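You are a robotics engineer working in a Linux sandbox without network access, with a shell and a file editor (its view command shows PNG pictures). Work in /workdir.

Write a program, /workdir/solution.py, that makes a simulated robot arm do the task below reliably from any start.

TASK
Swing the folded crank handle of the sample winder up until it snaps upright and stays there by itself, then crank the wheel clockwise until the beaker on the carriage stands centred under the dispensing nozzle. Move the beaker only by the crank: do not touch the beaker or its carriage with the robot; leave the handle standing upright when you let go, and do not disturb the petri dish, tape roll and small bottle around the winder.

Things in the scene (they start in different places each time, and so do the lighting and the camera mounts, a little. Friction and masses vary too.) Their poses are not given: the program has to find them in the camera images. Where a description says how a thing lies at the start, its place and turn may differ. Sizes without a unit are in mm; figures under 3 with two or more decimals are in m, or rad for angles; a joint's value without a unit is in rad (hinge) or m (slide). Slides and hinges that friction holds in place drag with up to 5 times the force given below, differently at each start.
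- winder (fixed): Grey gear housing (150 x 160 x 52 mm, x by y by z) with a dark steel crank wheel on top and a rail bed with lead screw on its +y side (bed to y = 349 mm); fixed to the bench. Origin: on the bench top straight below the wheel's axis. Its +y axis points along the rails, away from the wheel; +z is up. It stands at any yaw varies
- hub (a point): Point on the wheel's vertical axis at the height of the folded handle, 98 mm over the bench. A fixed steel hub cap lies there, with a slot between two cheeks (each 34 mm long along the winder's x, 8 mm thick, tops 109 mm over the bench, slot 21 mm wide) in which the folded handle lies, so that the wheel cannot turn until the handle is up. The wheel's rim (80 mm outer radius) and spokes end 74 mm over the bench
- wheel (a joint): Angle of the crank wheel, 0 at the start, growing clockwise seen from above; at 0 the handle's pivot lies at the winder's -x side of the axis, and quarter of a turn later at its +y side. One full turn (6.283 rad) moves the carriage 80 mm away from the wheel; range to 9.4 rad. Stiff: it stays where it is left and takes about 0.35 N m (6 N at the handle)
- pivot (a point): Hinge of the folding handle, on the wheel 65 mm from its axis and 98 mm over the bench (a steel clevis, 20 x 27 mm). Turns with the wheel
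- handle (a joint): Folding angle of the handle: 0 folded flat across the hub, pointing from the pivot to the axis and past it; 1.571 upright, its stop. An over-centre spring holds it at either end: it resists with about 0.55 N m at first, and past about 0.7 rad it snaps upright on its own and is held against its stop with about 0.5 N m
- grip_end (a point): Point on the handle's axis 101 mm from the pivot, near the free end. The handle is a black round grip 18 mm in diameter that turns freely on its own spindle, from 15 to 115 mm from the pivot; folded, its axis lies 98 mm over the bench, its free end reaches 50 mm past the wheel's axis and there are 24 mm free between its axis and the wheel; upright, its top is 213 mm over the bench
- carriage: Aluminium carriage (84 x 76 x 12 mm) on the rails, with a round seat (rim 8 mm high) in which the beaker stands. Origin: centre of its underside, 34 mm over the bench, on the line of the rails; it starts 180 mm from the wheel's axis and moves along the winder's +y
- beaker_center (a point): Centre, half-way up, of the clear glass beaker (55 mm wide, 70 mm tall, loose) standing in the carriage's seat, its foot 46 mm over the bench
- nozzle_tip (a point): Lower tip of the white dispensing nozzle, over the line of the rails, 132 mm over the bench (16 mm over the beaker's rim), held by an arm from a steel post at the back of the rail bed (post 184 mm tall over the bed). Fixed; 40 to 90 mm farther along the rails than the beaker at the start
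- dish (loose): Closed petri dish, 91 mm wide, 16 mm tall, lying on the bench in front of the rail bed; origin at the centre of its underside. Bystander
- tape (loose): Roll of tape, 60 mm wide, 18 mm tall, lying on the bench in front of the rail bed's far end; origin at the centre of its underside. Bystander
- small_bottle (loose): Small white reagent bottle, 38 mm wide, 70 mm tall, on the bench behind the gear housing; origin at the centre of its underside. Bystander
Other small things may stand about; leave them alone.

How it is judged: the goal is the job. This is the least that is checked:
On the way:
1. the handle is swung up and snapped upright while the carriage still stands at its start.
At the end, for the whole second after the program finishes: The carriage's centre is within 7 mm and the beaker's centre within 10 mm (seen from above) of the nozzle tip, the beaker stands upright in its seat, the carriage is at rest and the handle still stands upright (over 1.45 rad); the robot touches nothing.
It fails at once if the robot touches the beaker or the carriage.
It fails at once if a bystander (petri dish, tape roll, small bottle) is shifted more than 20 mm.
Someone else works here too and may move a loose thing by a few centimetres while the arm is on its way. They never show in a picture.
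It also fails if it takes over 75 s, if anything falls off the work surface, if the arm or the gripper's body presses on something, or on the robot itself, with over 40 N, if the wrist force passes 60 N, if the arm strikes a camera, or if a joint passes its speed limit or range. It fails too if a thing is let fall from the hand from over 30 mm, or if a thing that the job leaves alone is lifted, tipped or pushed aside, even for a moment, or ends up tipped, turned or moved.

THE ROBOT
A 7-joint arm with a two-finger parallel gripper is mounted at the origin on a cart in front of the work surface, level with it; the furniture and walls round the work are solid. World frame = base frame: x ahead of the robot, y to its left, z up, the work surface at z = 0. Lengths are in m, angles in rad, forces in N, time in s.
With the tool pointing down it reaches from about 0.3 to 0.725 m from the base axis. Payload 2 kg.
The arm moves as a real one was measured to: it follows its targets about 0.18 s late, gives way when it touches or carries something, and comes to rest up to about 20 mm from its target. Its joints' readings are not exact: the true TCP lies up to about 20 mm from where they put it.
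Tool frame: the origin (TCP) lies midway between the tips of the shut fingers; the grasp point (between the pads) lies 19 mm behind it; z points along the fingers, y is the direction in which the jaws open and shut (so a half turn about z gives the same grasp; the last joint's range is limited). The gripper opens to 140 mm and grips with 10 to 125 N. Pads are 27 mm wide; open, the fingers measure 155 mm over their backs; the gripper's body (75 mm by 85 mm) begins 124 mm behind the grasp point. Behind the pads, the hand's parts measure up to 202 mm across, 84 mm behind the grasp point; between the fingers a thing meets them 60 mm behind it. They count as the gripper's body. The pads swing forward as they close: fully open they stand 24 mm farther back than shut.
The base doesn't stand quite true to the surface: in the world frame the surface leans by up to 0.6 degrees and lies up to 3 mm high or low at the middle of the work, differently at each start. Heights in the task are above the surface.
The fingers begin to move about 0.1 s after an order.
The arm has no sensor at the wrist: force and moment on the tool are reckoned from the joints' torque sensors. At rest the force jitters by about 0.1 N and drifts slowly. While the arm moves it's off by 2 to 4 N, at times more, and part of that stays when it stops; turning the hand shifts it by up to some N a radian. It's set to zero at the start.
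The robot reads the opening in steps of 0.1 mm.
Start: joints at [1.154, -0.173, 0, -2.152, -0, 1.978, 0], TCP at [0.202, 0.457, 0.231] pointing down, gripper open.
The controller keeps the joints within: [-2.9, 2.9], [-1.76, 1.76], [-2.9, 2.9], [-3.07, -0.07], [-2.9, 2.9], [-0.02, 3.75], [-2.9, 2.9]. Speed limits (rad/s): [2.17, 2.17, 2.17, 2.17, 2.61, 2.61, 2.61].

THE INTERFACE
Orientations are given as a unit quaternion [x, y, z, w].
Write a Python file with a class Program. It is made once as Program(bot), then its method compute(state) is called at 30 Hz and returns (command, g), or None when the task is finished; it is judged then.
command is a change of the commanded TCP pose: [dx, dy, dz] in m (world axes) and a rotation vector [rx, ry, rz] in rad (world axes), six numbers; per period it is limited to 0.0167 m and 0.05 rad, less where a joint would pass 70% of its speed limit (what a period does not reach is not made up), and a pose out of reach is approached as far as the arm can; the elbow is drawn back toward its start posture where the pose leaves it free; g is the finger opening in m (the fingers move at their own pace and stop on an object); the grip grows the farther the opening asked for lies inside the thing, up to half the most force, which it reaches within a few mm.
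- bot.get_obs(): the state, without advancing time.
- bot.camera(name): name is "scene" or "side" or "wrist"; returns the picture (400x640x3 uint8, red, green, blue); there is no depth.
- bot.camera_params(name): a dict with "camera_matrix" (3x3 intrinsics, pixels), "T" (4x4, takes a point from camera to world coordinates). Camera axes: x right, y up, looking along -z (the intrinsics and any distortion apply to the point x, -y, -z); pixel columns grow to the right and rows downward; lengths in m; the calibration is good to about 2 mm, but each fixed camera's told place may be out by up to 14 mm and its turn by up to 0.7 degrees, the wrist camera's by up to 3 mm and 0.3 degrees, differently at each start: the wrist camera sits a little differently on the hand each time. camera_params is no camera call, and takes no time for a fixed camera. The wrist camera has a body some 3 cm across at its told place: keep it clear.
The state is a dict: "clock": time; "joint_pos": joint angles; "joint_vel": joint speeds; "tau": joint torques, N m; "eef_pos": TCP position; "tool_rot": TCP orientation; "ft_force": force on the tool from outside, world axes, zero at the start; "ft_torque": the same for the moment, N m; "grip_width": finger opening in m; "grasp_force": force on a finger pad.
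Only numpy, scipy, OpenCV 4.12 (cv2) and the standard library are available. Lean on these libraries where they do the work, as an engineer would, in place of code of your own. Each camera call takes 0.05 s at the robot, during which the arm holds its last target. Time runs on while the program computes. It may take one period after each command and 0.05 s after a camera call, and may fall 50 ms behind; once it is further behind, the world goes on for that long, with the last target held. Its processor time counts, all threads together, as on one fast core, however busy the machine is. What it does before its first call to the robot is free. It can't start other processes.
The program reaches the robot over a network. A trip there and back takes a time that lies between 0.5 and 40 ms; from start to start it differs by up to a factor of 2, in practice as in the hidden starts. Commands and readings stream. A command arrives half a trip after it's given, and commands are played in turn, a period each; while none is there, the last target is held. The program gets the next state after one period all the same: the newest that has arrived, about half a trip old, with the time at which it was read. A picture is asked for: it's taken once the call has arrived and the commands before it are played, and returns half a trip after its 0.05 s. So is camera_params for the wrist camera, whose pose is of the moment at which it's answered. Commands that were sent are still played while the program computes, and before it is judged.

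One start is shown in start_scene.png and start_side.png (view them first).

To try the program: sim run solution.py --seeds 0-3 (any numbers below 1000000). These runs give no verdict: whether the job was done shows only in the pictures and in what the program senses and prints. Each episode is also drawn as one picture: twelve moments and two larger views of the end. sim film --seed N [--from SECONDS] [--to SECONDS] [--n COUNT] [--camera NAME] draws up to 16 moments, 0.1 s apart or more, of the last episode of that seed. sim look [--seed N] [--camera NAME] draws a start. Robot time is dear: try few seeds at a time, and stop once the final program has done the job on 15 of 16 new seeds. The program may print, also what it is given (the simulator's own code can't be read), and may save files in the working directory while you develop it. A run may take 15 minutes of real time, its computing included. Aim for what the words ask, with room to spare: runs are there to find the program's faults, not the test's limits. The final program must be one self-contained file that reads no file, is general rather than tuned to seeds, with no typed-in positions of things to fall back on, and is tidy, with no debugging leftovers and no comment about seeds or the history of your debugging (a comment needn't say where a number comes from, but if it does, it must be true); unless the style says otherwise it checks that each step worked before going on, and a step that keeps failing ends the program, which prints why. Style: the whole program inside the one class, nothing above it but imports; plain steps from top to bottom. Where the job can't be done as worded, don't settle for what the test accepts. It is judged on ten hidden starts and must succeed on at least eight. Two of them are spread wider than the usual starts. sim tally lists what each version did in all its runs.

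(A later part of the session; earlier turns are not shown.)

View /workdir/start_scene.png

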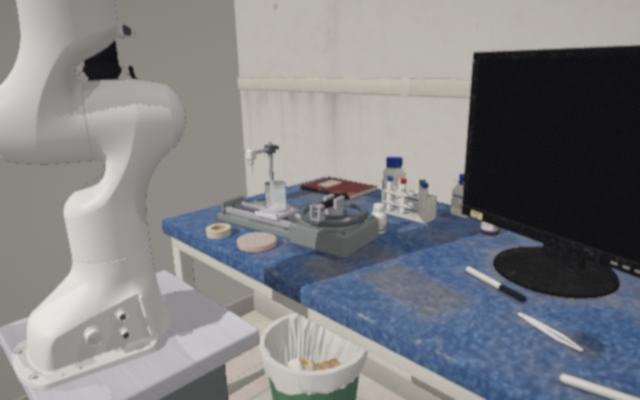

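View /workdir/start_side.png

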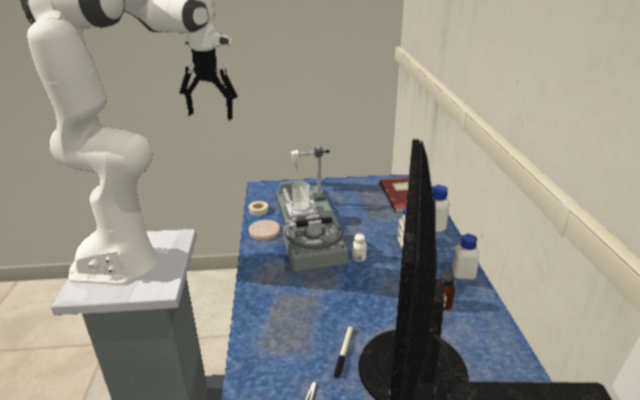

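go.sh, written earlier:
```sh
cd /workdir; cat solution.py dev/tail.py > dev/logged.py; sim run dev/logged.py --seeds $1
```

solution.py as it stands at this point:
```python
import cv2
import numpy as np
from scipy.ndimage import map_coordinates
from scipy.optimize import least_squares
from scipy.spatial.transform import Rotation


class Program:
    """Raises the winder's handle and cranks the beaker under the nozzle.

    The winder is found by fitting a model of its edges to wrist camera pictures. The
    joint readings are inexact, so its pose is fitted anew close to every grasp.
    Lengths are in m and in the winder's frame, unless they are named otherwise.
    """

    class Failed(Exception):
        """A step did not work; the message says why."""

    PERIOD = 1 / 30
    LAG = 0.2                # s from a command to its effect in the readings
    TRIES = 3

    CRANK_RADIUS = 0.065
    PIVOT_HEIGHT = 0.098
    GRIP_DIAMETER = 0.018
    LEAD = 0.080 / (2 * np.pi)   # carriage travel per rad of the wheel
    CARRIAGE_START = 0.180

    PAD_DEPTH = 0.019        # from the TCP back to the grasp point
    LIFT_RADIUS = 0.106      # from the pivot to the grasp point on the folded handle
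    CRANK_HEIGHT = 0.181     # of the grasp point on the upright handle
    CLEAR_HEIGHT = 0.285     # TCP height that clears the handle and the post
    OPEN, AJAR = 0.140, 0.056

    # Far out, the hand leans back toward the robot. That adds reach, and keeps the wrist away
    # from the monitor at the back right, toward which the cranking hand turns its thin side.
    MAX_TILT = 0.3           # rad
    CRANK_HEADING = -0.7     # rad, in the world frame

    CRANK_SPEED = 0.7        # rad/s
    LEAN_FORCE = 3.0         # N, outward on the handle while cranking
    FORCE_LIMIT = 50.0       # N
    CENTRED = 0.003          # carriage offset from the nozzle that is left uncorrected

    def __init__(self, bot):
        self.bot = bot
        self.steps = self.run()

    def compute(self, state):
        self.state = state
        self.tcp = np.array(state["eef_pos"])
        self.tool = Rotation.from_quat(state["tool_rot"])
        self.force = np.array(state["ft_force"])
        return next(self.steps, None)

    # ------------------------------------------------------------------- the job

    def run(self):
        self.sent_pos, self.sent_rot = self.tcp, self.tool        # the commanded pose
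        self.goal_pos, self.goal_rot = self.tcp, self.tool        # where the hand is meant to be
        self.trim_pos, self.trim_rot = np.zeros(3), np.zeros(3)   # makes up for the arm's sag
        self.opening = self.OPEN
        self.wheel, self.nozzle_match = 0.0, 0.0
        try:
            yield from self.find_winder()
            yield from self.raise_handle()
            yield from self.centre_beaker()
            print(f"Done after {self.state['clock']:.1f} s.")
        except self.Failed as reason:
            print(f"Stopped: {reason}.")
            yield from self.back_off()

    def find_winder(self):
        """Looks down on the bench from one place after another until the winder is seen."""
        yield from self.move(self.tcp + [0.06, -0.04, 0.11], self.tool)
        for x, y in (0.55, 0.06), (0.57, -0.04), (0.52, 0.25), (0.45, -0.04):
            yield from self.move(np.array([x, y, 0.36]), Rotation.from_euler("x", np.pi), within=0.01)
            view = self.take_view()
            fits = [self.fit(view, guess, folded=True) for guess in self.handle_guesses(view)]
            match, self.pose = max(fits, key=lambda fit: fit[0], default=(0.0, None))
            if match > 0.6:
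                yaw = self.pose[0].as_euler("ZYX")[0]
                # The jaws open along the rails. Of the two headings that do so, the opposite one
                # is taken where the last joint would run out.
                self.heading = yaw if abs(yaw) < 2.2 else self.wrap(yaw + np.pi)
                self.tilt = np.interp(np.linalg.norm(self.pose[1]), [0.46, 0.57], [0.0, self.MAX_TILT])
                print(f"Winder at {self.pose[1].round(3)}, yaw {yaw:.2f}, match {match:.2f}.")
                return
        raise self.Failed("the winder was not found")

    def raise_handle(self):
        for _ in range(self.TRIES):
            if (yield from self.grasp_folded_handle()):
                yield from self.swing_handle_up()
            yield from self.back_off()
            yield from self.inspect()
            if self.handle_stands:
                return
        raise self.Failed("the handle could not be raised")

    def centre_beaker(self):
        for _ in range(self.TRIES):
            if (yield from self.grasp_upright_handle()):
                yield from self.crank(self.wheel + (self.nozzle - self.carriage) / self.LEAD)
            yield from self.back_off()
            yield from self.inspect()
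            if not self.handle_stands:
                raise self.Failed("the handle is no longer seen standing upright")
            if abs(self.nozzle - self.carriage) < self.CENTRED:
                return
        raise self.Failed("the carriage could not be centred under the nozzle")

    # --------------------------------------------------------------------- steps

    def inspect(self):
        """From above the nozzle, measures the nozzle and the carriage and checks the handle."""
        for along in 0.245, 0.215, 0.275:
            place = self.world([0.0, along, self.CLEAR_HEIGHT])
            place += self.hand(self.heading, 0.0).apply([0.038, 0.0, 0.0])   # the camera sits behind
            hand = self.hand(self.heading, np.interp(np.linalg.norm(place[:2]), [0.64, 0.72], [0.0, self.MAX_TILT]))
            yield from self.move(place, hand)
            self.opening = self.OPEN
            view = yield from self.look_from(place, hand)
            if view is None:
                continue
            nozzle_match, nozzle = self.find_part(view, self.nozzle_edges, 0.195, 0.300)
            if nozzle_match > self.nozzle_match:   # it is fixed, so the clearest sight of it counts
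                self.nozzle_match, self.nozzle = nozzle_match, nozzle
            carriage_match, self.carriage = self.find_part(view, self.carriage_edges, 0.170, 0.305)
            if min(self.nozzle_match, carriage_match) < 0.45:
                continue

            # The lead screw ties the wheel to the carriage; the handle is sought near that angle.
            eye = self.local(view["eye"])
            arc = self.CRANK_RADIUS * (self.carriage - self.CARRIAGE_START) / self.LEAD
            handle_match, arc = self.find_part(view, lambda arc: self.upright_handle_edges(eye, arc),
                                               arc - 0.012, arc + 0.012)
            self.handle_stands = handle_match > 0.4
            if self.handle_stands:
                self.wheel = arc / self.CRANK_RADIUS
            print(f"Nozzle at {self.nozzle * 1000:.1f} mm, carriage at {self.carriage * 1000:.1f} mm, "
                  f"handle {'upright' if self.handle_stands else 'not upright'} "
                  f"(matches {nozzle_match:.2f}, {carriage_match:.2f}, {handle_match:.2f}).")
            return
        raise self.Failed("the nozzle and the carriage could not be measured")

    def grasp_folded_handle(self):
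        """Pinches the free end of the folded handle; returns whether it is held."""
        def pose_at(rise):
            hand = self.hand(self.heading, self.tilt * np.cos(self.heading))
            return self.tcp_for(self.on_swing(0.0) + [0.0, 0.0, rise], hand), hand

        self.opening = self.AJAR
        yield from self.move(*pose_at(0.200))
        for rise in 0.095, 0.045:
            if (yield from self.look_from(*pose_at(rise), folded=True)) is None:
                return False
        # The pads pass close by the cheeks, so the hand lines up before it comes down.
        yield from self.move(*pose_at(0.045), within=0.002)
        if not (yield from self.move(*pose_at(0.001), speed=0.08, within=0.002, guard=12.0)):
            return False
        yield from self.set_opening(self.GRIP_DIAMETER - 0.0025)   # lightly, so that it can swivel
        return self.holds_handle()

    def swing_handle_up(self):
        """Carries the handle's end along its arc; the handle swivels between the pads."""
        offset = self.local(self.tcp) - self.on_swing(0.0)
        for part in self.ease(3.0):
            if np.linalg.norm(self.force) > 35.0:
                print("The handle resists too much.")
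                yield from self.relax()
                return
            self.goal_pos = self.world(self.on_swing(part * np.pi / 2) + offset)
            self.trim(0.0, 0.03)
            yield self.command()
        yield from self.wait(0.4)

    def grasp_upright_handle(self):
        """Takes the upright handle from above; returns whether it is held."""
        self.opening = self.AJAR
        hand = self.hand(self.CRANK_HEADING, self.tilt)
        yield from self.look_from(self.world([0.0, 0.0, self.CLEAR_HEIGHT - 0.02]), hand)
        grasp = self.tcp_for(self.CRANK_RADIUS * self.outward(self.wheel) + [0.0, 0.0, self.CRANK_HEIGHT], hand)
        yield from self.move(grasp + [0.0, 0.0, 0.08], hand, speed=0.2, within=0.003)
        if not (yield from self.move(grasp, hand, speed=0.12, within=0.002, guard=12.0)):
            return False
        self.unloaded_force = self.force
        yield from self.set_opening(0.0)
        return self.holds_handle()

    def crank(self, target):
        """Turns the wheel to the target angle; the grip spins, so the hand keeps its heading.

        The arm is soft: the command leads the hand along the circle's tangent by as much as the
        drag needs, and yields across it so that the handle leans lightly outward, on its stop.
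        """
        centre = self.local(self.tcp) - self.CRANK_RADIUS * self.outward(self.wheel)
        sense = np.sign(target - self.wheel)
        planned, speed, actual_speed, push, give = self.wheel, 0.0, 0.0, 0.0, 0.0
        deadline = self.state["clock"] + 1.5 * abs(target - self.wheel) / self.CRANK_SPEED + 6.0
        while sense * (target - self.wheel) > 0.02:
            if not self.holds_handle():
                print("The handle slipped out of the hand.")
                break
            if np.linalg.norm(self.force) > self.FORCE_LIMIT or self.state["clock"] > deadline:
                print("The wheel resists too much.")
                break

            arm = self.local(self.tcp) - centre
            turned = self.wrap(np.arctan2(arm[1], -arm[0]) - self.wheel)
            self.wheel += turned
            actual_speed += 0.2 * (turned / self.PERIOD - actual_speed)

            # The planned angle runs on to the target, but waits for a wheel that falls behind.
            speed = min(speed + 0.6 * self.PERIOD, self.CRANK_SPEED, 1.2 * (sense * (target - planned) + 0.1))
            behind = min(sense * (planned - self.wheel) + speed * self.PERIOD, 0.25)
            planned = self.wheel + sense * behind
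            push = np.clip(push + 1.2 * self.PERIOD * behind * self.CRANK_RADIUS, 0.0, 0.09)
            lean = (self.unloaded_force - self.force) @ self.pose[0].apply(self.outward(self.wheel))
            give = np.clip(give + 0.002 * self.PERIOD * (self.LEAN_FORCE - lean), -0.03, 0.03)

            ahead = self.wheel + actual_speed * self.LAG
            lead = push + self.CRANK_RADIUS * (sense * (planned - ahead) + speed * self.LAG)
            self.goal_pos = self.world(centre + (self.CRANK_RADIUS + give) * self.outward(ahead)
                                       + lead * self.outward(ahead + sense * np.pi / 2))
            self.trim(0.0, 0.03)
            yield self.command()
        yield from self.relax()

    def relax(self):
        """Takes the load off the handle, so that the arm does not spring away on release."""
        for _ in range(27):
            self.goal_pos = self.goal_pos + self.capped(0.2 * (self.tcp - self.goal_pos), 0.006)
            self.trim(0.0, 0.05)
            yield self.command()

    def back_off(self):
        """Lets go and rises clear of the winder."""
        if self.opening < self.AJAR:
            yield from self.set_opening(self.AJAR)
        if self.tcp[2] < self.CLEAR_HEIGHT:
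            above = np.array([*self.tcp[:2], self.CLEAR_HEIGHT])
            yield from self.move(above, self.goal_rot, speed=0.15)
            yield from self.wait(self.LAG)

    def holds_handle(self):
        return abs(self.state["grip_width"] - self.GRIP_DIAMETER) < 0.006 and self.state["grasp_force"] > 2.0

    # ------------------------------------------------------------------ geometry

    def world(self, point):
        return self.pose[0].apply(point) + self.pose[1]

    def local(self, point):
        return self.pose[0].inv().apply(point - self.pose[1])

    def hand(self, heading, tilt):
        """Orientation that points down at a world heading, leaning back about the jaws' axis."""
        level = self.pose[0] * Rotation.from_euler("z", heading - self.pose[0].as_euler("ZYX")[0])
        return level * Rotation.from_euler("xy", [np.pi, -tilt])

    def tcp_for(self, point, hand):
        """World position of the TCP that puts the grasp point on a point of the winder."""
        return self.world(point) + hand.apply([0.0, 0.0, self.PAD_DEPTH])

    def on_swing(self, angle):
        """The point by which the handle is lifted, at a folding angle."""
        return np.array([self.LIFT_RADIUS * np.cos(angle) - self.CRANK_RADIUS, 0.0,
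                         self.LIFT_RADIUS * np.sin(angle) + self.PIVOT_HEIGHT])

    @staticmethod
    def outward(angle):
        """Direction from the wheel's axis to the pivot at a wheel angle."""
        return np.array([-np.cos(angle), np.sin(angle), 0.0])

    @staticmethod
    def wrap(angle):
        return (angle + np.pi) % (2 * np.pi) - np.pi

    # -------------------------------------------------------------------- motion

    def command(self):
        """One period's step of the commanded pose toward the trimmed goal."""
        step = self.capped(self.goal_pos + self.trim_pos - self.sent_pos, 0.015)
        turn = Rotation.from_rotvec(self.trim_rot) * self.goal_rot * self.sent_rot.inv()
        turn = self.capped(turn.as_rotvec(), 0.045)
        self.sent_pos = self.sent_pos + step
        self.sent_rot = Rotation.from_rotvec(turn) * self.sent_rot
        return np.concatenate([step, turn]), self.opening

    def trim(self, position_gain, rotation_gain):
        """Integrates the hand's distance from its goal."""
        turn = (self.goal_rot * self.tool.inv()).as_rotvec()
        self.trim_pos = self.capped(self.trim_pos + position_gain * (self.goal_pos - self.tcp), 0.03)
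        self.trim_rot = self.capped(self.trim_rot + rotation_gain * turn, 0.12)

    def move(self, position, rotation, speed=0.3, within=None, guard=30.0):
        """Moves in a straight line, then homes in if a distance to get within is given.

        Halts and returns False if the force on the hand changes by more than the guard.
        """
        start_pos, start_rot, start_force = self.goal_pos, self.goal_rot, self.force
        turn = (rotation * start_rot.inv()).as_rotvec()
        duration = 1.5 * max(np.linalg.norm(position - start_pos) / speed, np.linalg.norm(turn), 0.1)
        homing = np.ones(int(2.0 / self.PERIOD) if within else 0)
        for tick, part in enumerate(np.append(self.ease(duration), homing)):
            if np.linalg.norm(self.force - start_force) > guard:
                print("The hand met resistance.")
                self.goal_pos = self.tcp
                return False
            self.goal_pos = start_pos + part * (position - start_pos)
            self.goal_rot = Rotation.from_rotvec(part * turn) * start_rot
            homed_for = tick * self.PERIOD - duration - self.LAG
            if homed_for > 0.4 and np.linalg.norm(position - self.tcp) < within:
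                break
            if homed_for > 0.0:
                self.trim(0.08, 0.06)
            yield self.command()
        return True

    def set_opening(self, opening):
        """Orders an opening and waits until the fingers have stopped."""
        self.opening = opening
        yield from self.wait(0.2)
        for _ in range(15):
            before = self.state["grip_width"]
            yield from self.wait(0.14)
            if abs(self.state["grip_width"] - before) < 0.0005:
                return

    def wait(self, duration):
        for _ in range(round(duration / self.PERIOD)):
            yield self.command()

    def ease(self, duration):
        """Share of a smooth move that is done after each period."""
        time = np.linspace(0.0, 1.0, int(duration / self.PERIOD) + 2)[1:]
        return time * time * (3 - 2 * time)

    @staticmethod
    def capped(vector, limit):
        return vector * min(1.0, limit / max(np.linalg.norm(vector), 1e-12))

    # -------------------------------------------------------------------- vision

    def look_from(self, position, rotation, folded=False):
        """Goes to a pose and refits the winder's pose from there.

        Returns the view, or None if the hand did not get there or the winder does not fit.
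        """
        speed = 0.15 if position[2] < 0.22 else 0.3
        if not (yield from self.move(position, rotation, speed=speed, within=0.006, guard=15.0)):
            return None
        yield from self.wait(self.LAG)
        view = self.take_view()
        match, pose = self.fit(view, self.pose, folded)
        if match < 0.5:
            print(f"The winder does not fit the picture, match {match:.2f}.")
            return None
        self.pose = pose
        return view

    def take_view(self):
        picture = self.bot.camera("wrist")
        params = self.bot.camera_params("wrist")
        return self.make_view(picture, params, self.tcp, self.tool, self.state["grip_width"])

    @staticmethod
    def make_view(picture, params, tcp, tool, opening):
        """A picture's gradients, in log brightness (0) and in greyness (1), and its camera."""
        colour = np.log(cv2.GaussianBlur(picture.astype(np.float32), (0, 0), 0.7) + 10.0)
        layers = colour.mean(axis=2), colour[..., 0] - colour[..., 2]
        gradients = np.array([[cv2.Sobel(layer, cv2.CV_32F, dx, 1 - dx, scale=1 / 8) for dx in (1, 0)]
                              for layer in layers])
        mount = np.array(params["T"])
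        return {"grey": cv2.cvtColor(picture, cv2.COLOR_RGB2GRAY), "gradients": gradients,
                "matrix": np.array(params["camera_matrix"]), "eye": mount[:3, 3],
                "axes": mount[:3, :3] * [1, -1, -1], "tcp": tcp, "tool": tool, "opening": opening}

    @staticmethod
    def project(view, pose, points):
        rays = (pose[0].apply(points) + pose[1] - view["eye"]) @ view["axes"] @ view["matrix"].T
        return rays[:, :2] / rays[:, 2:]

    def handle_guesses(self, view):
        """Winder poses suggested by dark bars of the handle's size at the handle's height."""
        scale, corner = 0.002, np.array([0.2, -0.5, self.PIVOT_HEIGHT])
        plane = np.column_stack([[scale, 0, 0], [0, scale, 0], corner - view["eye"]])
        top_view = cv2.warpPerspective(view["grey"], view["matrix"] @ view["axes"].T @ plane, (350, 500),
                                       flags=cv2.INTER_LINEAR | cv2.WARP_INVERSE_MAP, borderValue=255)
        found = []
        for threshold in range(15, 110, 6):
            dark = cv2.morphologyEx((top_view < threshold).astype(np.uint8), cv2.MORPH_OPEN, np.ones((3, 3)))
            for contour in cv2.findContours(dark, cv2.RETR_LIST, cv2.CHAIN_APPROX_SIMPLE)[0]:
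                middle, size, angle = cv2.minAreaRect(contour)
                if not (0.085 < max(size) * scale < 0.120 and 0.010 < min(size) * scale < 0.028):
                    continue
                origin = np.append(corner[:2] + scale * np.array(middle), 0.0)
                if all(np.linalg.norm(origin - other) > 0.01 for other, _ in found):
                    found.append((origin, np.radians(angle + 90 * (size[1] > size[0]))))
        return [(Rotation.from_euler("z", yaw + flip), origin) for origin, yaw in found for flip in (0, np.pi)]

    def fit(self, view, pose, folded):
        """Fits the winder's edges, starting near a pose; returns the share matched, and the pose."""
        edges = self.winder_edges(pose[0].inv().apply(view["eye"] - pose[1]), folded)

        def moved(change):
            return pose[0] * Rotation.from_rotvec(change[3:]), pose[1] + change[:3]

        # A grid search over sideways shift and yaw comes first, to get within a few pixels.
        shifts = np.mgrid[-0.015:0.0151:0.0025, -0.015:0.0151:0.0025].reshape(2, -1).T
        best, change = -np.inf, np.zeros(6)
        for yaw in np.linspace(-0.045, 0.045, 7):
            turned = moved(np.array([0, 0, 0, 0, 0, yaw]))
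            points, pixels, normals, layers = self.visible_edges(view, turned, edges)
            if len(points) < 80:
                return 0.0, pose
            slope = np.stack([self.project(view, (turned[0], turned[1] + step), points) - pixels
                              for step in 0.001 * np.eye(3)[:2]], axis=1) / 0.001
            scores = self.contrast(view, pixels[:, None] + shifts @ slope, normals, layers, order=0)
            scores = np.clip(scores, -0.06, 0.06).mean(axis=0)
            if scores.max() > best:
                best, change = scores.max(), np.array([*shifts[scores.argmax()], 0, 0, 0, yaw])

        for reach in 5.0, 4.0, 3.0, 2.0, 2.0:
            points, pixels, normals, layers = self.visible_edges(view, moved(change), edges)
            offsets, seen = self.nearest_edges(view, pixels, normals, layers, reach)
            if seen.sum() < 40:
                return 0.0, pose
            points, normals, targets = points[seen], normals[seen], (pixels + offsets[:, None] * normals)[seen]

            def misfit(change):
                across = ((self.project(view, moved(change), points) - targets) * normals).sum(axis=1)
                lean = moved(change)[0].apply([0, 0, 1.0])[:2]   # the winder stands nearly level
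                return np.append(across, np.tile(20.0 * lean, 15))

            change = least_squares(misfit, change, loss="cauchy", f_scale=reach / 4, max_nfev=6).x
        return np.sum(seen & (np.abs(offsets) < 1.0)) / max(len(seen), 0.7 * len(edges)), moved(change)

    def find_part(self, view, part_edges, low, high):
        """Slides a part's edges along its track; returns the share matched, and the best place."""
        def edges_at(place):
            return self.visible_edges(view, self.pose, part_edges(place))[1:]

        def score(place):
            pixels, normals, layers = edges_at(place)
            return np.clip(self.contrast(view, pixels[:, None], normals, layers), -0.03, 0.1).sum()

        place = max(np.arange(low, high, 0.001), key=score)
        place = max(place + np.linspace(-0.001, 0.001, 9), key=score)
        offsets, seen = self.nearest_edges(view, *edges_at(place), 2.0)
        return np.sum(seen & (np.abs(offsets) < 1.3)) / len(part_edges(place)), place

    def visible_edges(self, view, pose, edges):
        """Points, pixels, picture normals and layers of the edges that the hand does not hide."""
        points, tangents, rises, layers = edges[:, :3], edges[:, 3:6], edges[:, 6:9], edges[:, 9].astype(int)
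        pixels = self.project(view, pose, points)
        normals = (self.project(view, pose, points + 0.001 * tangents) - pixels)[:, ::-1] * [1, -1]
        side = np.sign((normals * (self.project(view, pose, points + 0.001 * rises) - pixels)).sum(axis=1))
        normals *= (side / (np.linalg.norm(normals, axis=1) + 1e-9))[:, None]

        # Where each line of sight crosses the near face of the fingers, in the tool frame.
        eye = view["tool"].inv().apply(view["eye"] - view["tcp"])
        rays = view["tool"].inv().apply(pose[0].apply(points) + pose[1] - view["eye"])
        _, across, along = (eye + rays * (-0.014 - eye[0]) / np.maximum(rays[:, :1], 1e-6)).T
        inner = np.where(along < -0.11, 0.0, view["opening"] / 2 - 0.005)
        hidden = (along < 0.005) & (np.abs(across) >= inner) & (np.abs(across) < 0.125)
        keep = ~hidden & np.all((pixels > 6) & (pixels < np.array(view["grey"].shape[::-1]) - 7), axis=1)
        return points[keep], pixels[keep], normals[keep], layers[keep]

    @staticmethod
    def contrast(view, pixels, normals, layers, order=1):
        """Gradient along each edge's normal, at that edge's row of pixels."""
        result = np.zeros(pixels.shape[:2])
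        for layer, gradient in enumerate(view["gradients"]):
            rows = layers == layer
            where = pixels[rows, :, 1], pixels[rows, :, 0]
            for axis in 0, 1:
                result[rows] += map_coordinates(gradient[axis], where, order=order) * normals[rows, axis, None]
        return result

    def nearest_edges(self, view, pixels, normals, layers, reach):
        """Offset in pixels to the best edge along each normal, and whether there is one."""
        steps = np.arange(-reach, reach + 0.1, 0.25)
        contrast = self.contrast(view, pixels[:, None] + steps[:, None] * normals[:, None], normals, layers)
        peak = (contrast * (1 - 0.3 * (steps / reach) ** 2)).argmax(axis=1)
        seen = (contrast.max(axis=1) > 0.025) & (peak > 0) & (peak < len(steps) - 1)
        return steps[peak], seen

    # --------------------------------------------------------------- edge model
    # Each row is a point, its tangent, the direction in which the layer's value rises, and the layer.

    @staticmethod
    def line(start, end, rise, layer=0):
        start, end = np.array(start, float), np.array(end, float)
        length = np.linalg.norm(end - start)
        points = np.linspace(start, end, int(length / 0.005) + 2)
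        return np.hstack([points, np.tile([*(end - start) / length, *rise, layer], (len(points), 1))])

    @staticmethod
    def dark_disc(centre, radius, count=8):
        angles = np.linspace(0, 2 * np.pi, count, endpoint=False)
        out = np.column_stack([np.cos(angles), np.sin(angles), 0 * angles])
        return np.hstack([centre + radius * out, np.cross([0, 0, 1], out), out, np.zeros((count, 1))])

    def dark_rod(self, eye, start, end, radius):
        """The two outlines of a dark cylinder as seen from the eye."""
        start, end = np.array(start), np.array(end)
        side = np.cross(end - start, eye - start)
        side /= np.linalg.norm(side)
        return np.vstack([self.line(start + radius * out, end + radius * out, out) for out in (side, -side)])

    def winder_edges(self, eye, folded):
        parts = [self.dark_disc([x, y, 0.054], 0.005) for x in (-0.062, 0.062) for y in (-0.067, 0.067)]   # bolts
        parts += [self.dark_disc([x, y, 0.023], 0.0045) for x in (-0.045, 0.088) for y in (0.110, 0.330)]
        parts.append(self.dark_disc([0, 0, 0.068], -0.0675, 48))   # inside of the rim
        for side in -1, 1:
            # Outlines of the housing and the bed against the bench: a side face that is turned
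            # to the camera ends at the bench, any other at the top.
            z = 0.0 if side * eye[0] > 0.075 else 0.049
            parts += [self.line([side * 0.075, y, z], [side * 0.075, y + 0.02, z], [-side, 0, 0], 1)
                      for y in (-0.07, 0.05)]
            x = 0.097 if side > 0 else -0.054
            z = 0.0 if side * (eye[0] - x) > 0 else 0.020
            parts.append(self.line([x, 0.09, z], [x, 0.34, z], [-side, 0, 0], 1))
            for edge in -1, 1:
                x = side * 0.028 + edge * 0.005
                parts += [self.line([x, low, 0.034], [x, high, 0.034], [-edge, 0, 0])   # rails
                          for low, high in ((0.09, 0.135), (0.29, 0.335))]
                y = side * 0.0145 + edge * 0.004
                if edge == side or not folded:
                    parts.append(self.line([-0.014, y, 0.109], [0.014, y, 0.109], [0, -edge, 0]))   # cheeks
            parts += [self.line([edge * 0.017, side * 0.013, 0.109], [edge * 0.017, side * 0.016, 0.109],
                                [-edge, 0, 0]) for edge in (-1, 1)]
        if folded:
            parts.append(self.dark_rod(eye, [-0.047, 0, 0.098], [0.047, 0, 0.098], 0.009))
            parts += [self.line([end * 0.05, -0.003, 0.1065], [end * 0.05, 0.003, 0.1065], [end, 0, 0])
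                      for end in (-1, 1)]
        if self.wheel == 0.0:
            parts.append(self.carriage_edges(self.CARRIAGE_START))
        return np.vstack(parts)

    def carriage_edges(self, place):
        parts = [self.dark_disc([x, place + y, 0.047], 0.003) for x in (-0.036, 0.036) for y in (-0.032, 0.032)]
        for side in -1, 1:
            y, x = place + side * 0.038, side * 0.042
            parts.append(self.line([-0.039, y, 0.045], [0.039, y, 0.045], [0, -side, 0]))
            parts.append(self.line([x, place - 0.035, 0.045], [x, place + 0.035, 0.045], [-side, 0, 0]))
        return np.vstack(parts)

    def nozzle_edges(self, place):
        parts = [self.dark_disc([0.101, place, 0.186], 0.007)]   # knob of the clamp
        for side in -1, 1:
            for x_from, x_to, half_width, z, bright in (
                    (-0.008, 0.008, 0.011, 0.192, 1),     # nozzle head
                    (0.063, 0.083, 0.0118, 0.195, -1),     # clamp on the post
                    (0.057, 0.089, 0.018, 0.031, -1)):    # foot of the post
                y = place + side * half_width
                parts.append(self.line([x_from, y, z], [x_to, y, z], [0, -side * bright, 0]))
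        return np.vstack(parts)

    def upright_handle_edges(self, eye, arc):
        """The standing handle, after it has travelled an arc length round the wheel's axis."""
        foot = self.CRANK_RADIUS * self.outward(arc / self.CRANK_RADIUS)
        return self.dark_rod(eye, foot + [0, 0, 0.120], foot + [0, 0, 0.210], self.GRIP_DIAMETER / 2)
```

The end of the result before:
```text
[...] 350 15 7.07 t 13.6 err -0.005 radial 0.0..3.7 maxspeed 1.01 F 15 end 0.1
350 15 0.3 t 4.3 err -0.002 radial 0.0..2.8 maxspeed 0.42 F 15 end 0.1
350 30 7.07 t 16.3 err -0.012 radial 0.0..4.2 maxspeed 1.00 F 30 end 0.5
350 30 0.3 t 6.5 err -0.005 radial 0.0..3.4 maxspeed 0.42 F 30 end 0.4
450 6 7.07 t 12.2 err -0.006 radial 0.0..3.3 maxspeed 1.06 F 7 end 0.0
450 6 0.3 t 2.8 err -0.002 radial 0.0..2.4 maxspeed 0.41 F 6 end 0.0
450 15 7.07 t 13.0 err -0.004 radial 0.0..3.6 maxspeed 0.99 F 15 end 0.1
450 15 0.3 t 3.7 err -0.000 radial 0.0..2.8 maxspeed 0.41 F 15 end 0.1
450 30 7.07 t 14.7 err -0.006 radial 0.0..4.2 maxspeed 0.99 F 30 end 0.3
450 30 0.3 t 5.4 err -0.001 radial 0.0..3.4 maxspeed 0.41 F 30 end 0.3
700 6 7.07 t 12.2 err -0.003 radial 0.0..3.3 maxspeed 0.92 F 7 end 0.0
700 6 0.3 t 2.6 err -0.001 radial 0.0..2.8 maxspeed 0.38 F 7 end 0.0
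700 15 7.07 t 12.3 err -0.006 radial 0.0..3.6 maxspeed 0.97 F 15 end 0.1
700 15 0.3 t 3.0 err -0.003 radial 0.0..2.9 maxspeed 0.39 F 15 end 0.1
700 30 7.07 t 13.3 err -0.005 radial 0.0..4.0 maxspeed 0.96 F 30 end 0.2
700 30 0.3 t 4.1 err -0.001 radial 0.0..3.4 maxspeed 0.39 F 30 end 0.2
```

```bash
cd /workdir; python3 - <<'E'
s=open('solution.py').read()
def rep(x,y,n=1):
    global s
    assert s.count(x)==n,(x,s.count(x)); s=s.replace(x,y)
rep("        if self.wheel == 0.0:\n            parts.append(self.carriage","            parts.append(self.carriage")
rep("    TRIES = 3\n","    TRIES = 3\n    LAST_TRY = 55.0          # s after which there is no time left to repeat a step\n")
rep("for _ in range(self.TRIES):","for _ in self.tries():",2)
rep("""    # --------------------------------------------------------------------- steps
""","""    def tries(self):
        for attempt in range(self.TRIES):
            if attempt == 0 or self.state["clock"] < self.LAST_TRY:
                yield attempt

    # --------------------------------------------------------------------- steps
""")
rep("""    def dark_disc(centre, radius, count=8):
""","""    def dark_disc(centre, radius, count=8):
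        \"\"\"Outline of a level disc; a negative radius makes it the hole in a dark ring.\"\"\"
""")
open('solution.py','w').write(s)
E
cat solution.py; awk 'length>120' solution.py; sh dev/go.sh 21,28,41
```

```text
import cv2
import numpy as np
from scipy.ndimage import map_coordinates
from scipy.optimize import least_squares
from scipy.spatial.transform import Rotation


class Program:
    """Raises the winder's handle and cranks the beaker under the nozzle.

    The winder is found by fitting a model of its edges to wrist camera pictures. The
    joint readings are inexact, so its pose is fitted anew close to every grasp.
    Lengths are in m and in the winder's frame, unless they are named otherwise.
    """

    class Failed(Exception):
        """A step did not work; the message says why."""

    PERIOD = 1 / 30
    LAG = 0.2                # s from a command to its effect in the readings
    TRIES = 3
    LAST_TRY = 55.0          # s after which there is no time left to repeat a step

    CRANK_RADIUS = 0.065
    PIVOT_HEIGHT = 0.098
    GRIP_DIAMETER = 0.018
    LEAD = 0.080 / (2 * np.pi)   # carriage travel per rad of the wheel
    CARRIAGE_START = 0.180

    PAD_DEPTH = 0.019        # from the TCP back to the grasp point
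    LIFT_RADIUS = 0.106      # from the pivot to the grasp point on the folded handle
    CRANK_HEIGHT = 0.181     # of the grasp point on the upright handle
    CLEAR_HEIGHT = 0.285     # TCP height that clears the handle and the post
    OPEN, AJAR = 0.140, 0.056

    # Far out, the hand leans back toward the robot. That adds reach, and keeps the wrist away
    # from the monitor at the back right, toward which the cranking hand turns its thin side.
    MAX_TILT = 0.3           # rad
    CRANK_HEADING = -0.7     # rad, in the world frame

    CRANK_SPEED = 0.7        # rad/s
    LEAN_FORCE = 3.0         # N, outward on the handle while cranking
    FORCE_LIMIT = 50.0       # N
    CENTRED = 0.003          # carriage offset from the nozzle that is left uncorrected

    def __init__(self, bot):
        self.bot = bot
        self.steps = self.run()

    def compute(self, state):
        self.state = state
        self.tcp = np.array(state["eef_pos"])
        self.tool = Rotation.from_quat(state["tool_rot"])
        self.force = np.array(state["ft_force"])
        return next(self.steps, None)

    # ------------------------------------------------------------------- the job

    def run(self):
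        self.sent_pos, self.sent_rot = self.tcp, self.tool        # the commanded pose
        self.goal_pos, self.goal_rot = self.tcp, self.tool        # where the hand is meant to be
        self.trim_pos, self.trim_rot = np.zeros(3), np.zeros(3)   # makes up for the arm's sag
        self.opening = self.OPEN
        self.wheel, self.nozzle_match = 0.0, 0.0
        try:
            yield from self.find_winder()
            yield from self.raise_handle()
            yield from self.centre_beaker()
            print(f"Done after {self.state['clock']:.1f} s.")
        except self.Failed as reason:
            print(f"Stopped: {reason}.")
            yield from self.back_off()

    def find_winder(self):
        """Looks down on the bench from one place after another until the winder is seen."""
        yield from self.move(self.tcp + [0.06, -0.04, 0.11], self.tool)
        for x, y in (0.55, 0.06), (0.57, -0.04), (0.52, 0.25), (0.45, -0.04):
            yield from self.move(np.array([x, y, 0.36]), Rotation.from_euler("x", np.pi), within=0.01)
            view = self.take_view()
            fits = [self.fit(view, guess, folded=True) for guess in self.handle_guesses(view)]
            match, self.pose = max(fits, key=lambda fit: fit[0], default=(0.0, None))
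            if match > 0.6:
                yaw = self.pose[0].as_euler("ZYX")[0]
                # The jaws open along the rails. Of the two headings that do so, the opposite one
                # is taken where the last joint would run out.
                self.heading = yaw if abs(yaw) < 2.2 else self.wrap(yaw + np.pi)
                self.tilt = np.interp(np.linalg.norm(self.pose[1]), [0.46, 0.57], [0.0, self.MAX_TILT])
                print(f"Winder at {self.pose[1].round(3)}, yaw {yaw:.2f}, match {match:.2f}.")
                return
        raise self.Failed("the winder was not found")

    def raise_handle(self):
        for _ in self.tries():
            if (yield from self.grasp_folded_handle()):
                yield from self.swing_handle_up()
            yield from self.back_off()
            yield from self.inspect()
            if self.handle_stands:
                return
        raise self.Failed("the handle could not be raised")

    def centre_beaker(self):
        for _ in self.tries():
            if (yield from self.grasp_upright_handle()):
                yield from self.crank(self.wheel + (self.nozzle - self.carriage) / self.LEAD)
            yield from self.back_off()
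            yield from self.inspect()
            if not self.handle_stands:
                raise self.Failed("the handle is no longer seen standing upright")
            if abs(self.nozzle - self.carriage) < self.CENTRED:
                return
        raise self.Failed("the carriage could not be centred under the nozzle")

    def tries(self):
        for attempt in range(self.TRIES):
            if attempt == 0 or self.state["clock"] < self.LAST_TRY:
                yield attempt

    # --------------------------------------------------------------------- steps

    def inspect(self):
        """From above the nozzle, measures the nozzle and the carriage and checks the handle."""
        for along in 0.245, 0.215, 0.275:
            place = self.world([0.0, along, self.CLEAR_HEIGHT])
            place += self.hand(self.heading, 0.0).apply([0.038, 0.0, 0.0])   # the camera sits behind
            hand = self.hand(self.heading, np.interp(np.linalg.norm(place[:2]), [0.64, 0.72], [0.0, self.MAX_TILT]))
            yield from self.move(place, hand)
            self.opening = self.OPEN
            view = yield from self.look_from(place, hand)
            if view is None:
                continue
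            nozzle_match, nozzle = self.find_part(view, self.nozzle_edges, 0.195, 0.300)
            if nozzle_match > self.nozzle_match:   # it is fixed, so the clearest sight of it counts
                self.nozzle_match, self.nozzle = nozzle_match, nozzle
            carriage_match, self.carriage = self.find_part(view, self.carriage_edges, 0.170, 0.305)
            if min(self.nozzle_match, carriage_match) < 0.45:
                continue

            # The lead screw ties the wheel to the carriage; the handle is sought near that angle.
            eye = self.local(view["eye"])
            arc = self.CRANK_RADIUS * (self.carriage - self.CARRIAGE_START) / self.LEAD
            handle_match, arc = self.find_part(view, lambda arc: self.upright_handle_edges(eye, arc),
                                               arc - 0.012, arc + 0.012)
            self.handle_stands = handle_match > 0.4
            if self.handle_stands:
                self.wheel = arc / self.CRANK_RADIUS
            print(f"Nozzle at {self.nozzle * 1000:.1f} mm, carriage at {self.carriage * 1000:.1f} mm, "
                  f"handle {'upright' if self.handle_stands else 'not upright'} "
                  f"(matches {nozzle_match:.2f}, {carriage_match:.2f}, {handle_match:.2f}).")
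            return
        raise self.Failed("the nozzle and the carriage could not be measured")

    def grasp_folded_handle(self):
        """Pinches the free end of the folded handle; returns whether it is held."""
        def pose_at(rise):
            hand = self.hand(self.heading, self.tilt * np.cos(self.heading))
            return self.tcp_for(self.on_swing(0.0) + [0.0, 0.0, rise], hand), hand

        self.opening = self.AJAR
        yield from self.move(*pose_at(0.200))
        for rise in 0.095, 0.045:
            if (yield from self.look_from(*pose_at(rise), folded=True)) is None:
                return False
        # The pads pass close by the cheeks, so the hand lines up before it comes down.
        yield from self.move(*pose_at(0.045), within=0.002)
        if not (yield from self.move(*pose_at(0.001), speed=0.08, within=0.002, guard=12.0)):
            return False
        yield from self.set_opening(self.GRIP_DIAMETER - 0.0025)   # lightly, so that it can swivel
        return self.holds_handle()

    def swing_handle_up(self):
        """Carries the handle's end along its arc; the handle swivels between the pads."""
        offset = self.local(self.tcp) - self.on_swing(0.0)
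        for part in self.ease(3.0):
            if np.linalg.norm(self.force) > 35.0:
                print("The handle resists too much.")
                yield from self.relax()
                return
            self.goal_pos = self.world(self.on_swing(part * np.pi / 2) + offset)
            self.trim(0.0, 0.03)
            yield self.command()
        yield from self.wait(0.4)

    def grasp_upright_handle(self):
        """Takes the upright handle from above; returns whether it is held."""
        self.opening = self.AJAR
        hand = self.hand(self.CRANK_HEADING, self.tilt)
        yield from self.look_from(self.world([0.0, 0.0, self.CLEAR_HEIGHT - 0.02]), hand)
        grasp = self.tcp_for(self.CRANK_RADIUS * self.outward(self.wheel) + [0.0, 0.0, self.CRANK_HEIGHT], hand)
        yield from self.move(grasp + [0.0, 0.0, 0.08], hand, speed=0.2, within=0.003)
        if not (yield from self.move(grasp, hand, speed=0.12, within=0.002, guard=12.0)):
            return False
        self.unloaded_force = self.force
        yield from self.set_opening(0.0)
        return self.holds_handle()

    def crank(self, target):
        """Turns the wheel to the target angle; the grip spins, so the hand keeps its heading.

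        The arm is soft: the command leads the hand along the circle's tangent by as much as the
        drag needs, and yields across it so that the handle leans lightly outward, on its stop.
        """
        centre = self.local(self.tcp) - self.CRANK_RADIUS * self.outward(self.wheel)
        sense = np.sign(target - self.wheel)
        planned, speed, actual_speed, push, give = self.wheel, 0.0, 0.0, 0.0, 0.0
        deadline = self.state["clock"] + 1.5 * abs(target - self.wheel) / self.CRANK_SPEED + 6.0
        while sense * (target - self.wheel) > 0.02:
            if not self.holds_handle():
                print("The handle slipped out of the hand.")
                break
            if np.linalg.norm(self.force) > self.FORCE_LIMIT or self.state["clock"] > deadline:
                print("The wheel resists too much.")
                break

            arm = self.local(self.tcp) - centre
            turned = self.wrap(np.arctan2(arm[1], -arm[0]) - self.wheel)
            self.wheel += turned
            actual_speed += 0.2 * (turned / self.PERIOD - actual_speed)

            # The planned angle runs on to the target, but waits for a wheel that falls behind.
            speed = min(speed + 0.6 * self.PERIOD, self.CRANK_SPEED, 1.2 * (sense * (target - planned) + 0.1))
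            behind = min(sense * (planned - self.wheel) + speed * self.PERIOD, 0.25)
            planned = self.wheel + sense * behind
            push = np.clip(push + 1.2 * self.PERIOD * behind * self.CRANK_RADIUS, 0.0, 0.09)
            lean = (self.unloaded_force - self.force) @ self.pose[0].apply(self.outward(self.wheel))
            give = np.clip(give + 0.002 * self.PERIOD * (self.LEAN_FORCE - lean), -0.03, 0.03)

            ahead = self.wheel + actual_speed * self.LAG
            lead = push + self.CRANK_RADIUS * (sense * (planned - ahead) + speed * self.LAG)
            self.goal_pos = self.world(centre + (self.CRANK_RADIUS + give) * self.outward(ahead)
                                       + lead * self.outward(ahead + sense * np.pi / 2))
            self.trim(0.0, 0.03)
            yield self.command()
        yield from self.relax()

    def relax(self):
        """Takes the load off the handle, so that the arm does not spring away on release."""
        for _ in range(27):
            self.goal_pos = self.goal_pos + self.capped(0.2 * (self.tcp - self.goal_pos), 0.006)
            self.trim(0.0, 0.05)
            yield self.command()

    def back_off(self):
        """Lets go and rises clear of the winder."""
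        if self.opening < self.AJAR:
            yield from self.set_opening(self.AJAR)
        if self.tcp[2] < self.CLEAR_HEIGHT:
            above = np.array([*self.tcp[:2], self.CLEAR_HEIGHT])
            yield from self.move(above, self.goal_rot, speed=0.15)
            yield from self.wait(self.LAG)

    def holds_handle(self):
        return abs(self.state["grip_width"] - self.GRIP_DIAMETER) < 0.006 and self.state["grasp_force"] > 2.0

    # ------------------------------------------------------------------ geometry

    def world(self, point):
        return self.pose[0].apply(point) + self.pose[1]

    def local(self, point):
        return self.pose[0].inv().apply(point - self.pose[1])

    def hand(self, heading, tilt):
        """Orientation that points down at a world heading, leaning back about the jaws' axis."""
        level = self.pose[0] * Rotation.from_euler("z", heading - self.pose[0].as_euler("ZYX")[0])
        return level * Rotation.from_euler("xy", [np.pi, -tilt])

    def tcp_for(self, point, hand):
        """World position of the TCP that puts the grasp point on a point of the winder."""
        return self.world(point) + hand.apply([0.0, 0.0, self.PAD_DEPTH])

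    def on_swing(self, angle):
        """The point by which the handle is lifted, at a folding angle."""
        return np.array([self.LIFT_RADIUS * np.cos(angle) - self.CRANK_RADIUS, 0.0,
                         self.LIFT_RADIUS * np.sin(angle) + self.PIVOT_HEIGHT])

    @staticmethod
    def outward(angle):
        """Direction from the wheel's axis to the pivot at a wheel angle."""
        return np.array([-np.cos(angle), np.sin(angle), 0.0])

    @staticmethod
    def wrap(angle):
        return (angle + np.pi) % (2 * np.pi) - np.pi

    # -------------------------------------------------------------------- motion

    def command(self):
        """One period's step of the commanded pose toward the trimmed goal."""
        step = self.capped(self.goal_pos + self.trim_pos - self.sent_pos, 0.015)
        turn = Rotation.from_rotvec(self.trim_rot) * self.goal_rot * self.sent_rot.inv()
        turn = self.capped(turn.as_rotvec(), 0.045)
        self.sent_pos = self.sent_pos + step
        self.sent_rot = Rotation.from_rotvec(turn) * self.sent_rot
        return np.concatenate([step, turn]), self.opening

    def trim(self, position_gain, rotation_gain):
        """Integrates the hand's distance from its goal."""
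        turn = (self.goal_rot * self.tool.inv()).as_rotvec()
        self.trim_pos = self.capped(self.trim_pos + position_gain * (self.goal_pos - self.tcp), 0.03)
        self.trim_rot = self.capped(self.trim_rot + rotation_gain * turn, 0.12)

    def move(self, position, rotation, speed=0.3, within=None, guard=30.0):
        """Moves in a straight line, then homes in if a distance to get within is given.
< truncated lines 305-376 >
...ts camera."""
        colour = np.log(cv2.GaussianBlur(picture.astype(np.float32), (0, 0), 0.7) + 10.0)
        layers = colour.mean(axis=2), colour[..., 0] - colour[..., 2]
        gradients = np.array([[cv2.Sobel(layer, cv2.CV_32F, dx, 1 - dx, scale=1 / 8) for dx in (1, 0)]
                              for layer in layers])
        mount = np.array(params["T"])
        return {"grey": cv2.cvtColor(picture, cv2.COLOR_RGB2GRAY), "gradients": gradients,
                "matrix": np.array(params["camera_matrix"]), "eye": mount[:3, 3],
                "axes": mount[:3, :3] * [1, -1, -1], "tcp": tcp, "tool": tool, "opening": opening}

    @staticmethod
    def project(view, pose, points):
        rays = (pose[0].apply(points) + pose[1] - view["eye"]) @ view["axes"] @ view["matrix"].T
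        return rays[:, :2] / rays[:, 2:]

    def handle_guesses(self, view):
        """Winder poses suggested by dark bars of the handle's size at the handle's height."""
        scale, corner = 0.002, np.array([0.2, -0.5, self.PIVOT_HEIGHT])
        plane = np.column_stack([[scale, 0, 0], [0, scale, 0], corner - view["eye"]])
        top_view = cv2.warpPerspective(view["grey"], view["matrix"] @ view["axes"].T @ plane, (350, 500),
                                       flags=cv2.INTER_LINEAR | cv2.WARP_INVERSE_MAP, borderValue=255)
        found = []
        for threshold in range(15, 110, 6):
            dark = cv2.morphologyEx((top_view < threshold).astype(np.uint8), cv2.MORPH_OPEN, np.ones((3, 3)))
            for contour in cv2.findContours(dark, cv2.RETR_LIST, cv2.CHAIN_APPROX_SIMPLE)[0]:
                middle, size, angle = cv2.minAreaRect(contour)
                if not (0.085 < max(size) * scale < 0.120 and 0.010 < min(size) * scale < 0.028):
                    continue
                origin = np.append(corner[:2] + scale * np.array(middle), 0.0)
                if all(np.linalg.norm(origin - other) > 0.01 for other, _ in found):
                    found.append((origin, np.radians(angle + 90 * (size[1] > size[0]))))
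        return [(Rotation.from_euler("z", yaw + flip), origin) for origin, yaw in found for flip in (0, np.pi)]

    def fit(self, view, pose, folded):
        """Fits the winder's edges, starting near a pose; returns the share matched, and the pose."""
        edges = self.winder_edges(pose[0].inv().apply(view["eye"] - pose[1]), folded)

        def moved(change):
            return pose[0] * Rotation.from_rotvec(change[3:]), pose[1] + change[:3]

        # A grid search over sideways shift and yaw comes first, to get within a few pixels.
        shifts = np.mgrid[-0.015:0.0151:0.0025, -0.015:0.0151:0.0025].reshape(2, -1).T
        best, change = -np.inf, np.zeros(6)
        for yaw in np.linspace(-0.045, 0.045, 7):
            turned = moved(np.array([0, 0, 0, 0, 0, yaw]))
            points, pixels, normals, layers = self.visible_edges(view, turned, edges)
            if len(points) < 80:
                return 0.0, pose
            slope = np.stack([self.project(view, (turned[0], turned[1] + step), points) - pixels
                              for step in 0.001 * np.eye(3)[:2]], axis=1) / 0.001
            scores = self.contrast(view, pixels[:, None] + shifts @ slope, normals, layers, order=0)
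            scores = np.clip(scores, -0.06, 0.06).mean(axis=0)
            if scores.max() > best:
                best, change = scores.max(), np.array([*shifts[scores.argmax()], 0, 0, 0, yaw])

        for reach in 5.0, 4.0, 3.0, 2.0, 2.0:
            points, pixels, normals, layers = self.visible_edges(view, moved(change), edges)
            offsets, seen = self.nearest_edges(view, pixels, normals, layers, reach)
            if seen.sum() < 40:
                return 0.0, pose
            points, normals, targets = points[seen], normals[seen], (pixels + offsets[:, None] * normals)[seen]

            def misfit(change):
                across = ((self.project(view, moved(change), points) - targets) * normals).sum(axis=1)
                lean = moved(change)[0].apply([0, 0, 1.0])[:2]   # the winder stands nearly level
                return np.append(across, np.tile(20.0 * lean, 15))

            change = least_squares(misfit, change, loss="cauchy", f_scale=reach / 4, max_nfev=6).x
        return np.sum(seen & (np.abs(offsets) < 1.0)) / max(len(seen), 0.7 * len(edges)), moved(change)

    def find_part(self, view, part_edges, low, high):
        """Slides a part's edges along its track; returns the share matched, and the best place."""
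        def edges_at(place):
            return self.visible_edges(view, self.pose, part_edges(place))[1:]

        def score(place):
            pixels, normals, layers = edges_at(place)
            return np.clip(self.contrast(view, pixels[:, None], normals, layers), -0.03, 0.1).sum()

        place = max(np.arange(low, high, 0.001), key=score)
        place = max(place + np.linspace(-0.001, 0.001, 9), key=score)
        offsets, seen = self.nearest_edges(view, *edges_at(place), 2.0)
        return np.sum(seen & (np.abs(offsets) < 1.3)) / len(part_edges(place)), place

    def visible_edges(self, view, pose, edges):
        """Points, pixels, picture normals and layers of the edges that the hand does not hide."""
        points, tangents, rises, layers = edges[:, :3], edges[:, 3:6], edges[:, 6:9], edges[:, 9].astype(int)
        pixels = self.project(view, pose, points)
        normals = (self.project(view, pose, points + 0.001 * tangents) - pixels)[:, ::-1] * [1, -1]
        side = np.sign((normals * (self.project(view, pose, points + 0.001 * rises) - pixels)).sum(axis=1))
        normals *= (side / (np.linalg.norm(normals, axis=1) + 1e-9))[:, None]

        # Where each line of sight crosses the near face of the fingers, in the tool frame.
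        eye = view["tool"].inv().apply(view["eye"] - view["tcp"])
        rays = view["tool"].inv().apply(pose[0].apply(points) + pose[1] - view["eye"])
        _, across, along = (eye + rays * (-0.014 - eye[0]) / np.maximum(rays[:, :1], 1e-6)).T
        inner = np.where(along < -0.11, 0.0, view["opening"] / 2 - 0.005)
        hidden = (along < 0.005) & (np.abs(across) >= inner) & (np.abs(across) < 0.125)
        keep = ~hidden & np.all((pixels > 6) & (pixels < np.array(view["grey"].shape[::-1]) - 7), axis=1)
        return points[keep], pixels[keep], normals[keep], layers[keep]

    @staticmethod
    def contrast(view, pixels, normals, layers, order=1):
        """Gradient along each edge's normal, at that edge's row of pixels."""
        result = np.zeros(pixels.shape[:2])
        for layer, gradient in enumerate(view["gradients"]):
            rows = layers == layer
            where = pixels[rows, :, 1], pixels[rows, :, 0]
            for axis in 0, 1:
                result[rows] += map_coordinates(gradient[axis], where, order=order) * normals[rows, axis, None]
        return result

    def nearest_edges(self, view, pixels, normals, layers, reach):
        """Offset in pixels to the best edge along each normal, and whether there is one."""
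        steps = np.arange(-reach, reach + 0.1, 0.25)
        contrast = self.contrast(view, pixels[:, None] + steps[:, None] * normals[:, None], normals, layers)
        peak = (contrast * (1 - 0.3 * (steps / reach) ** 2)).argmax(axis=1)
        seen = (contrast.max(axis=1) > 0.025) & (peak > 0) & (peak < len(steps) - 1)
        return steps[peak], seen

    # --------------------------------------------------------------- edge model
    # Each row is a point, its tangent, the direction in which the layer's value rises, and the layer.

    @staticmethod
    def line(start, end, rise, layer=0):
        start, end = np.array(start, float), np.array(end, float)
        length = np.linalg.norm(end - start)
        points = np.linspace(start, end, int(length / 0.005) + 2)
        return np.hstack([points, np.tile([*(end - start) / length, *rise, layer], (len(points), 1))])

    @staticmethod
    def dark_disc(centre, radius, count=8):
        """Outline of a level disc; a negative radius makes it the hole in a dark ring."""
        angles = np.linspace(0, 2 * np.pi, count, endpoint=False)
        out = np.column_stack([np.cos(angles), np.sin(angles), 0 * angles])
        return np.hstack([centre + radius * out, np.cross([0, 0, 1], out), out, np.zeros((count, 1))])

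    def dark_rod(self, eye, start, end, radius):
        """The two outlines of a dark cylinder as seen from the eye."""
        start, end = np.array(start), np.array(end)
        side = np.cross(end - start, eye - start)
        side /= np.linalg.norm(side)
        return np.vstack([self.line(start + radius * out, end + radius * out, out) for out in (side, -side)])

    def winder_edges(self, eye, folded):
        parts = [self.dark_disc([x, y, 0.054], 0.005) for x in (-0.062, 0.062) for y in (-0.067, 0.067)]   # bolts
        parts += [self.dark_disc([x, y, 0.023], 0.0045) for x in (-0.045, 0.088) for y in (0.110, 0.330)]
        parts.append(self.dark_disc([0, 0, 0.068], -0.0675, 48))   # inside of the rim
        for side in -1, 1:
            # Outlines of the housing and the bed against the bench: a side face that is turned
            # to the camera ends at the bench, any other at the top.
            z = 0.0 if side * eye[0] > 0.075 else 0.049
            parts += [self.line([side * 0.075, y, z], [side * 0.075, y + 0.02, z], [-side, 0, 0], 1)
                      for y in (-0.07, 0.05)]
            x = 0.097 if side > 0 else -0.054
            z = 0.0 if side * (eye[0] - x) > 0 else 0.020
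            parts.append(self.line([x, 0.09, z], [x, 0.34, z], [-side, 0, 0], 1))
            for edge in -1, 1:
                x = side * 0.028 + edge * 0.005
                parts += [self.line([x, low, 0.034], [x, high, 0.034], [-edge, 0, 0])   # rails
                          for low, high in ((0.09, 0.135), (0.29, 0.335))]
                y = side * 0.0145 + edge * 0.004
                if edge == side or not folded:
                    parts.append(self.line([-0.014, y, 0.109], [0.014, y, 0.109], [0, -edge, 0]))   # cheeks
            parts += [self.line([edge * 0.017, side * 0.013, 0.109], [edge * 0.017, side * 0.016, 0.109],
                                [-edge, 0, 0]) for edge in (-1, 1)]
        if folded:
            parts.append(self.dark_rod(eye, [-0.047, 0, 0.098], [0.047, 0, 0.098], 0.009))
            parts += [self.line([end * 0.05, -0.003, 0.1065], [end * 0.05, 0.003, 0.1065], [end, 0, 0])
                      for end in (-1, 1)]
            parts.append(self.carriage_edges(self.CARRIAGE_START))
        return np.vstack(parts)

    def carriage_edges(self, place):
        parts = [self.dark_disc([x, place + y, 0.047], 0.003) for x in (-0.036, 0.036) for y in (-0.032, 0.032)]
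        for side in -1, 1:
            y, x = place + side * 0.038, side * 0.042
            parts.append(self.line([-0.039, y, 0.045], [0.039, y, 0.045], [0, -side, 0]))
            parts.append(self.line([x, place - 0.035, 0.045], [x, place + 0.035, 0.045], [-side, 0, 0]))
        return np.vstack(parts)

    def nozzle_edges(self, place):
        parts = [self.dark_disc([0.101, place, 0.186], 0.007)]   # knob of the clamp
        for side in -1, 1:
            for x_from, x_to, half_width, z, bright in (
                    (-0.008, 0.008, 0.011, 0.192, 1),     # nozzle head
                    (0.063, 0.083, 0.0118, 0.195, -1),     # clamp on the post
                    (0.057, 0.089, 0.018, 0.031, -1)):    # foot of the post
                y = place + side * half_width
                parts.append(self.line([x_from, y, z], [x_to, y, z], [0, -side * bright, 0]))
        return np.vstack(parts)

    def upright_handle_edges(self, eye, arc):
        """The standing handle, after it has travelled an arc length round the wheel's axis."""
        foot = self.CRANK_RADIUS * self.outward(arc / self.CRANK_RADIUS)
        return self.dark_rod(eye, foot + [0, 0, 0.120], foot + [0, 0, 0.210], self.GRIP_DIAMETER / 2)
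seed 21: ran (42.07 s, 0.92 s of it while the program computed)
  peaks (forces smoothed over 0.04 s; joint_speed as a share of its limit): {'wrist_N': 12.2, 'joint_speed': 0.43}
  printed:
    Winder at [ 0.484 -0.121  0.007], yaw -0.63, match 0.88.
     t=7.0 look 0.88 [ 0.4843 -0.1192  0.0056] [-0.011 -0.012 -0.617] tcp [ 42.8  -4.5 177.8]
     t=8.5 look 0.84 [ 0.4841 -0.1178  0.0061] [-0.011 -0.011 -0.615] tcp [ 43.9  -1.3 121.9]
     t=19.2 look 0.88 [ 0.4857 -0.1192  0.0077] [-0.007 -0.017 -0.624] tcp [ 36.2 249.8 280.3]
    Nozzle at 254.5 mm, carriage at 180.3 mm, handle upright (matches 0.72, 0.96, 0.57).
     t=21.5 look 0.9 [ 0.486  -0.1222  0.0056] [-0.015 -0.025 -0.618] tcp [  1.    2.4 265.6]
     t=40.4 look 0.89 [ 0.4859 -0.1199  0.0077] [-0.011 -0.018 -0.624] tcp [ 38.  246.7 284.4]
    Nozzle at 254.5 mm, carriage at 254.8 mm, handle upright (matches 0.67, 0.97, 0.82).
    Done after 40.4 s.
    log 216668
seed 28: ran (41.48 s, 0.85 s of it while the program computed)
  peaks (forces smoothed over 0.04 s; joint_speed as a share of its limit): {'wrist_N': 12.54, 'joint_speed': 0.59}
  printed:
    Winder at [0.588 0.072 0.004], yaw -0.07, match 0.95.
     t=6.4 look 0.86 [0.587  0.0803 0.0055] [-0.    -0.027 -0.057] tcp [ 48.1  -7.5 174.6]
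     t=7.9 look 0.78 [0.5866 0.0819 0.0059] [ 0.    -0.027 -0.055] tcp [ 47.6  -1.9 123.3]
     t=18.4 look 0.87 [0.5886 0.0798 0.0065] [ 0.002 -0.034 -0.063] tcp [ 37.4 250.3 281.9]
    Nozzle at 260.0 mm, carriage at 180.5 mm, handle upright (matches 0.65, 0.94, 1.00).
     t=20.7 look 0.89 [0.5901 0.0802 0.0057] [ 0.003 -0.034 -0.058] tcp [ -0.7   1.1 264.7]
     t=39.8 look 0.85 [0.5886 0.0802 0.0073] [ 0.002 -0.035 -0.063] tcp [ 41.2 246.9 284.3]
    Nozzle at 260.0 mm, carriage at 260.3 mm, handle upright (matches 0.65, 0.84, 0.97).
    Done after 39.8 s.
    log 219090
seed 41: ran (43.1 s, 0.85 s of it while the program computed)
  peaks (forces smoothed over 0.04 s; joint_speed as a share of its limit): {'wrist_N': 11.0, 'joint_speed': 0.4}
  printed:
    Winder at [0.57  0.058 0.003], yaw 0.45, match 0.90.
     t=7.8 look 0.89 [0.5665 0.0665 0.0074] [-0.017 -0.022  0.463] tcp [ 46.6  -7.5 170.9]
     t=9.3 look 0.85 [0.5658 0.0678 0.0079] [-0.017 -0.02   0.466] tcp [ 46.4  -1.9 123.6]
     t=19.8 look 0.88 [0.5697 0.0661 0.0105] [-0.009 -0.026  0.456] tcp [ 37.9 251.1 279. ]
    Nozzle at 253.0 mm, carriage at 180.8 mm, handle upright (matches 0.91, 0.96, 0.97).
     t=22.6 look 0.77 [0.5706 0.0676 0.0086] [-0.01  -0.022  0.463] tcp [ -1.5  -0.9 267. ]
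     t=41.5 look 0.86 [0.5702 0.0663 0.01  ] [-0.009 -0.027  0.458] tcp [ 41.9 246.6 281.6]
    Nozzle at 253.0 mm, carriage at 252.3 mm, handle upright (matches 0.76, 0.95, 0.85).
    Done after 41.5 s.
    log 226024
seed 21 drawn, picture: /workdir/pics/film_18_21.png
seed 28 drawn, picture: /workdir/pics/film_18_28.png
seed 41 drawn, picture: /workdir/pics/film_18_41.png
3 run
```

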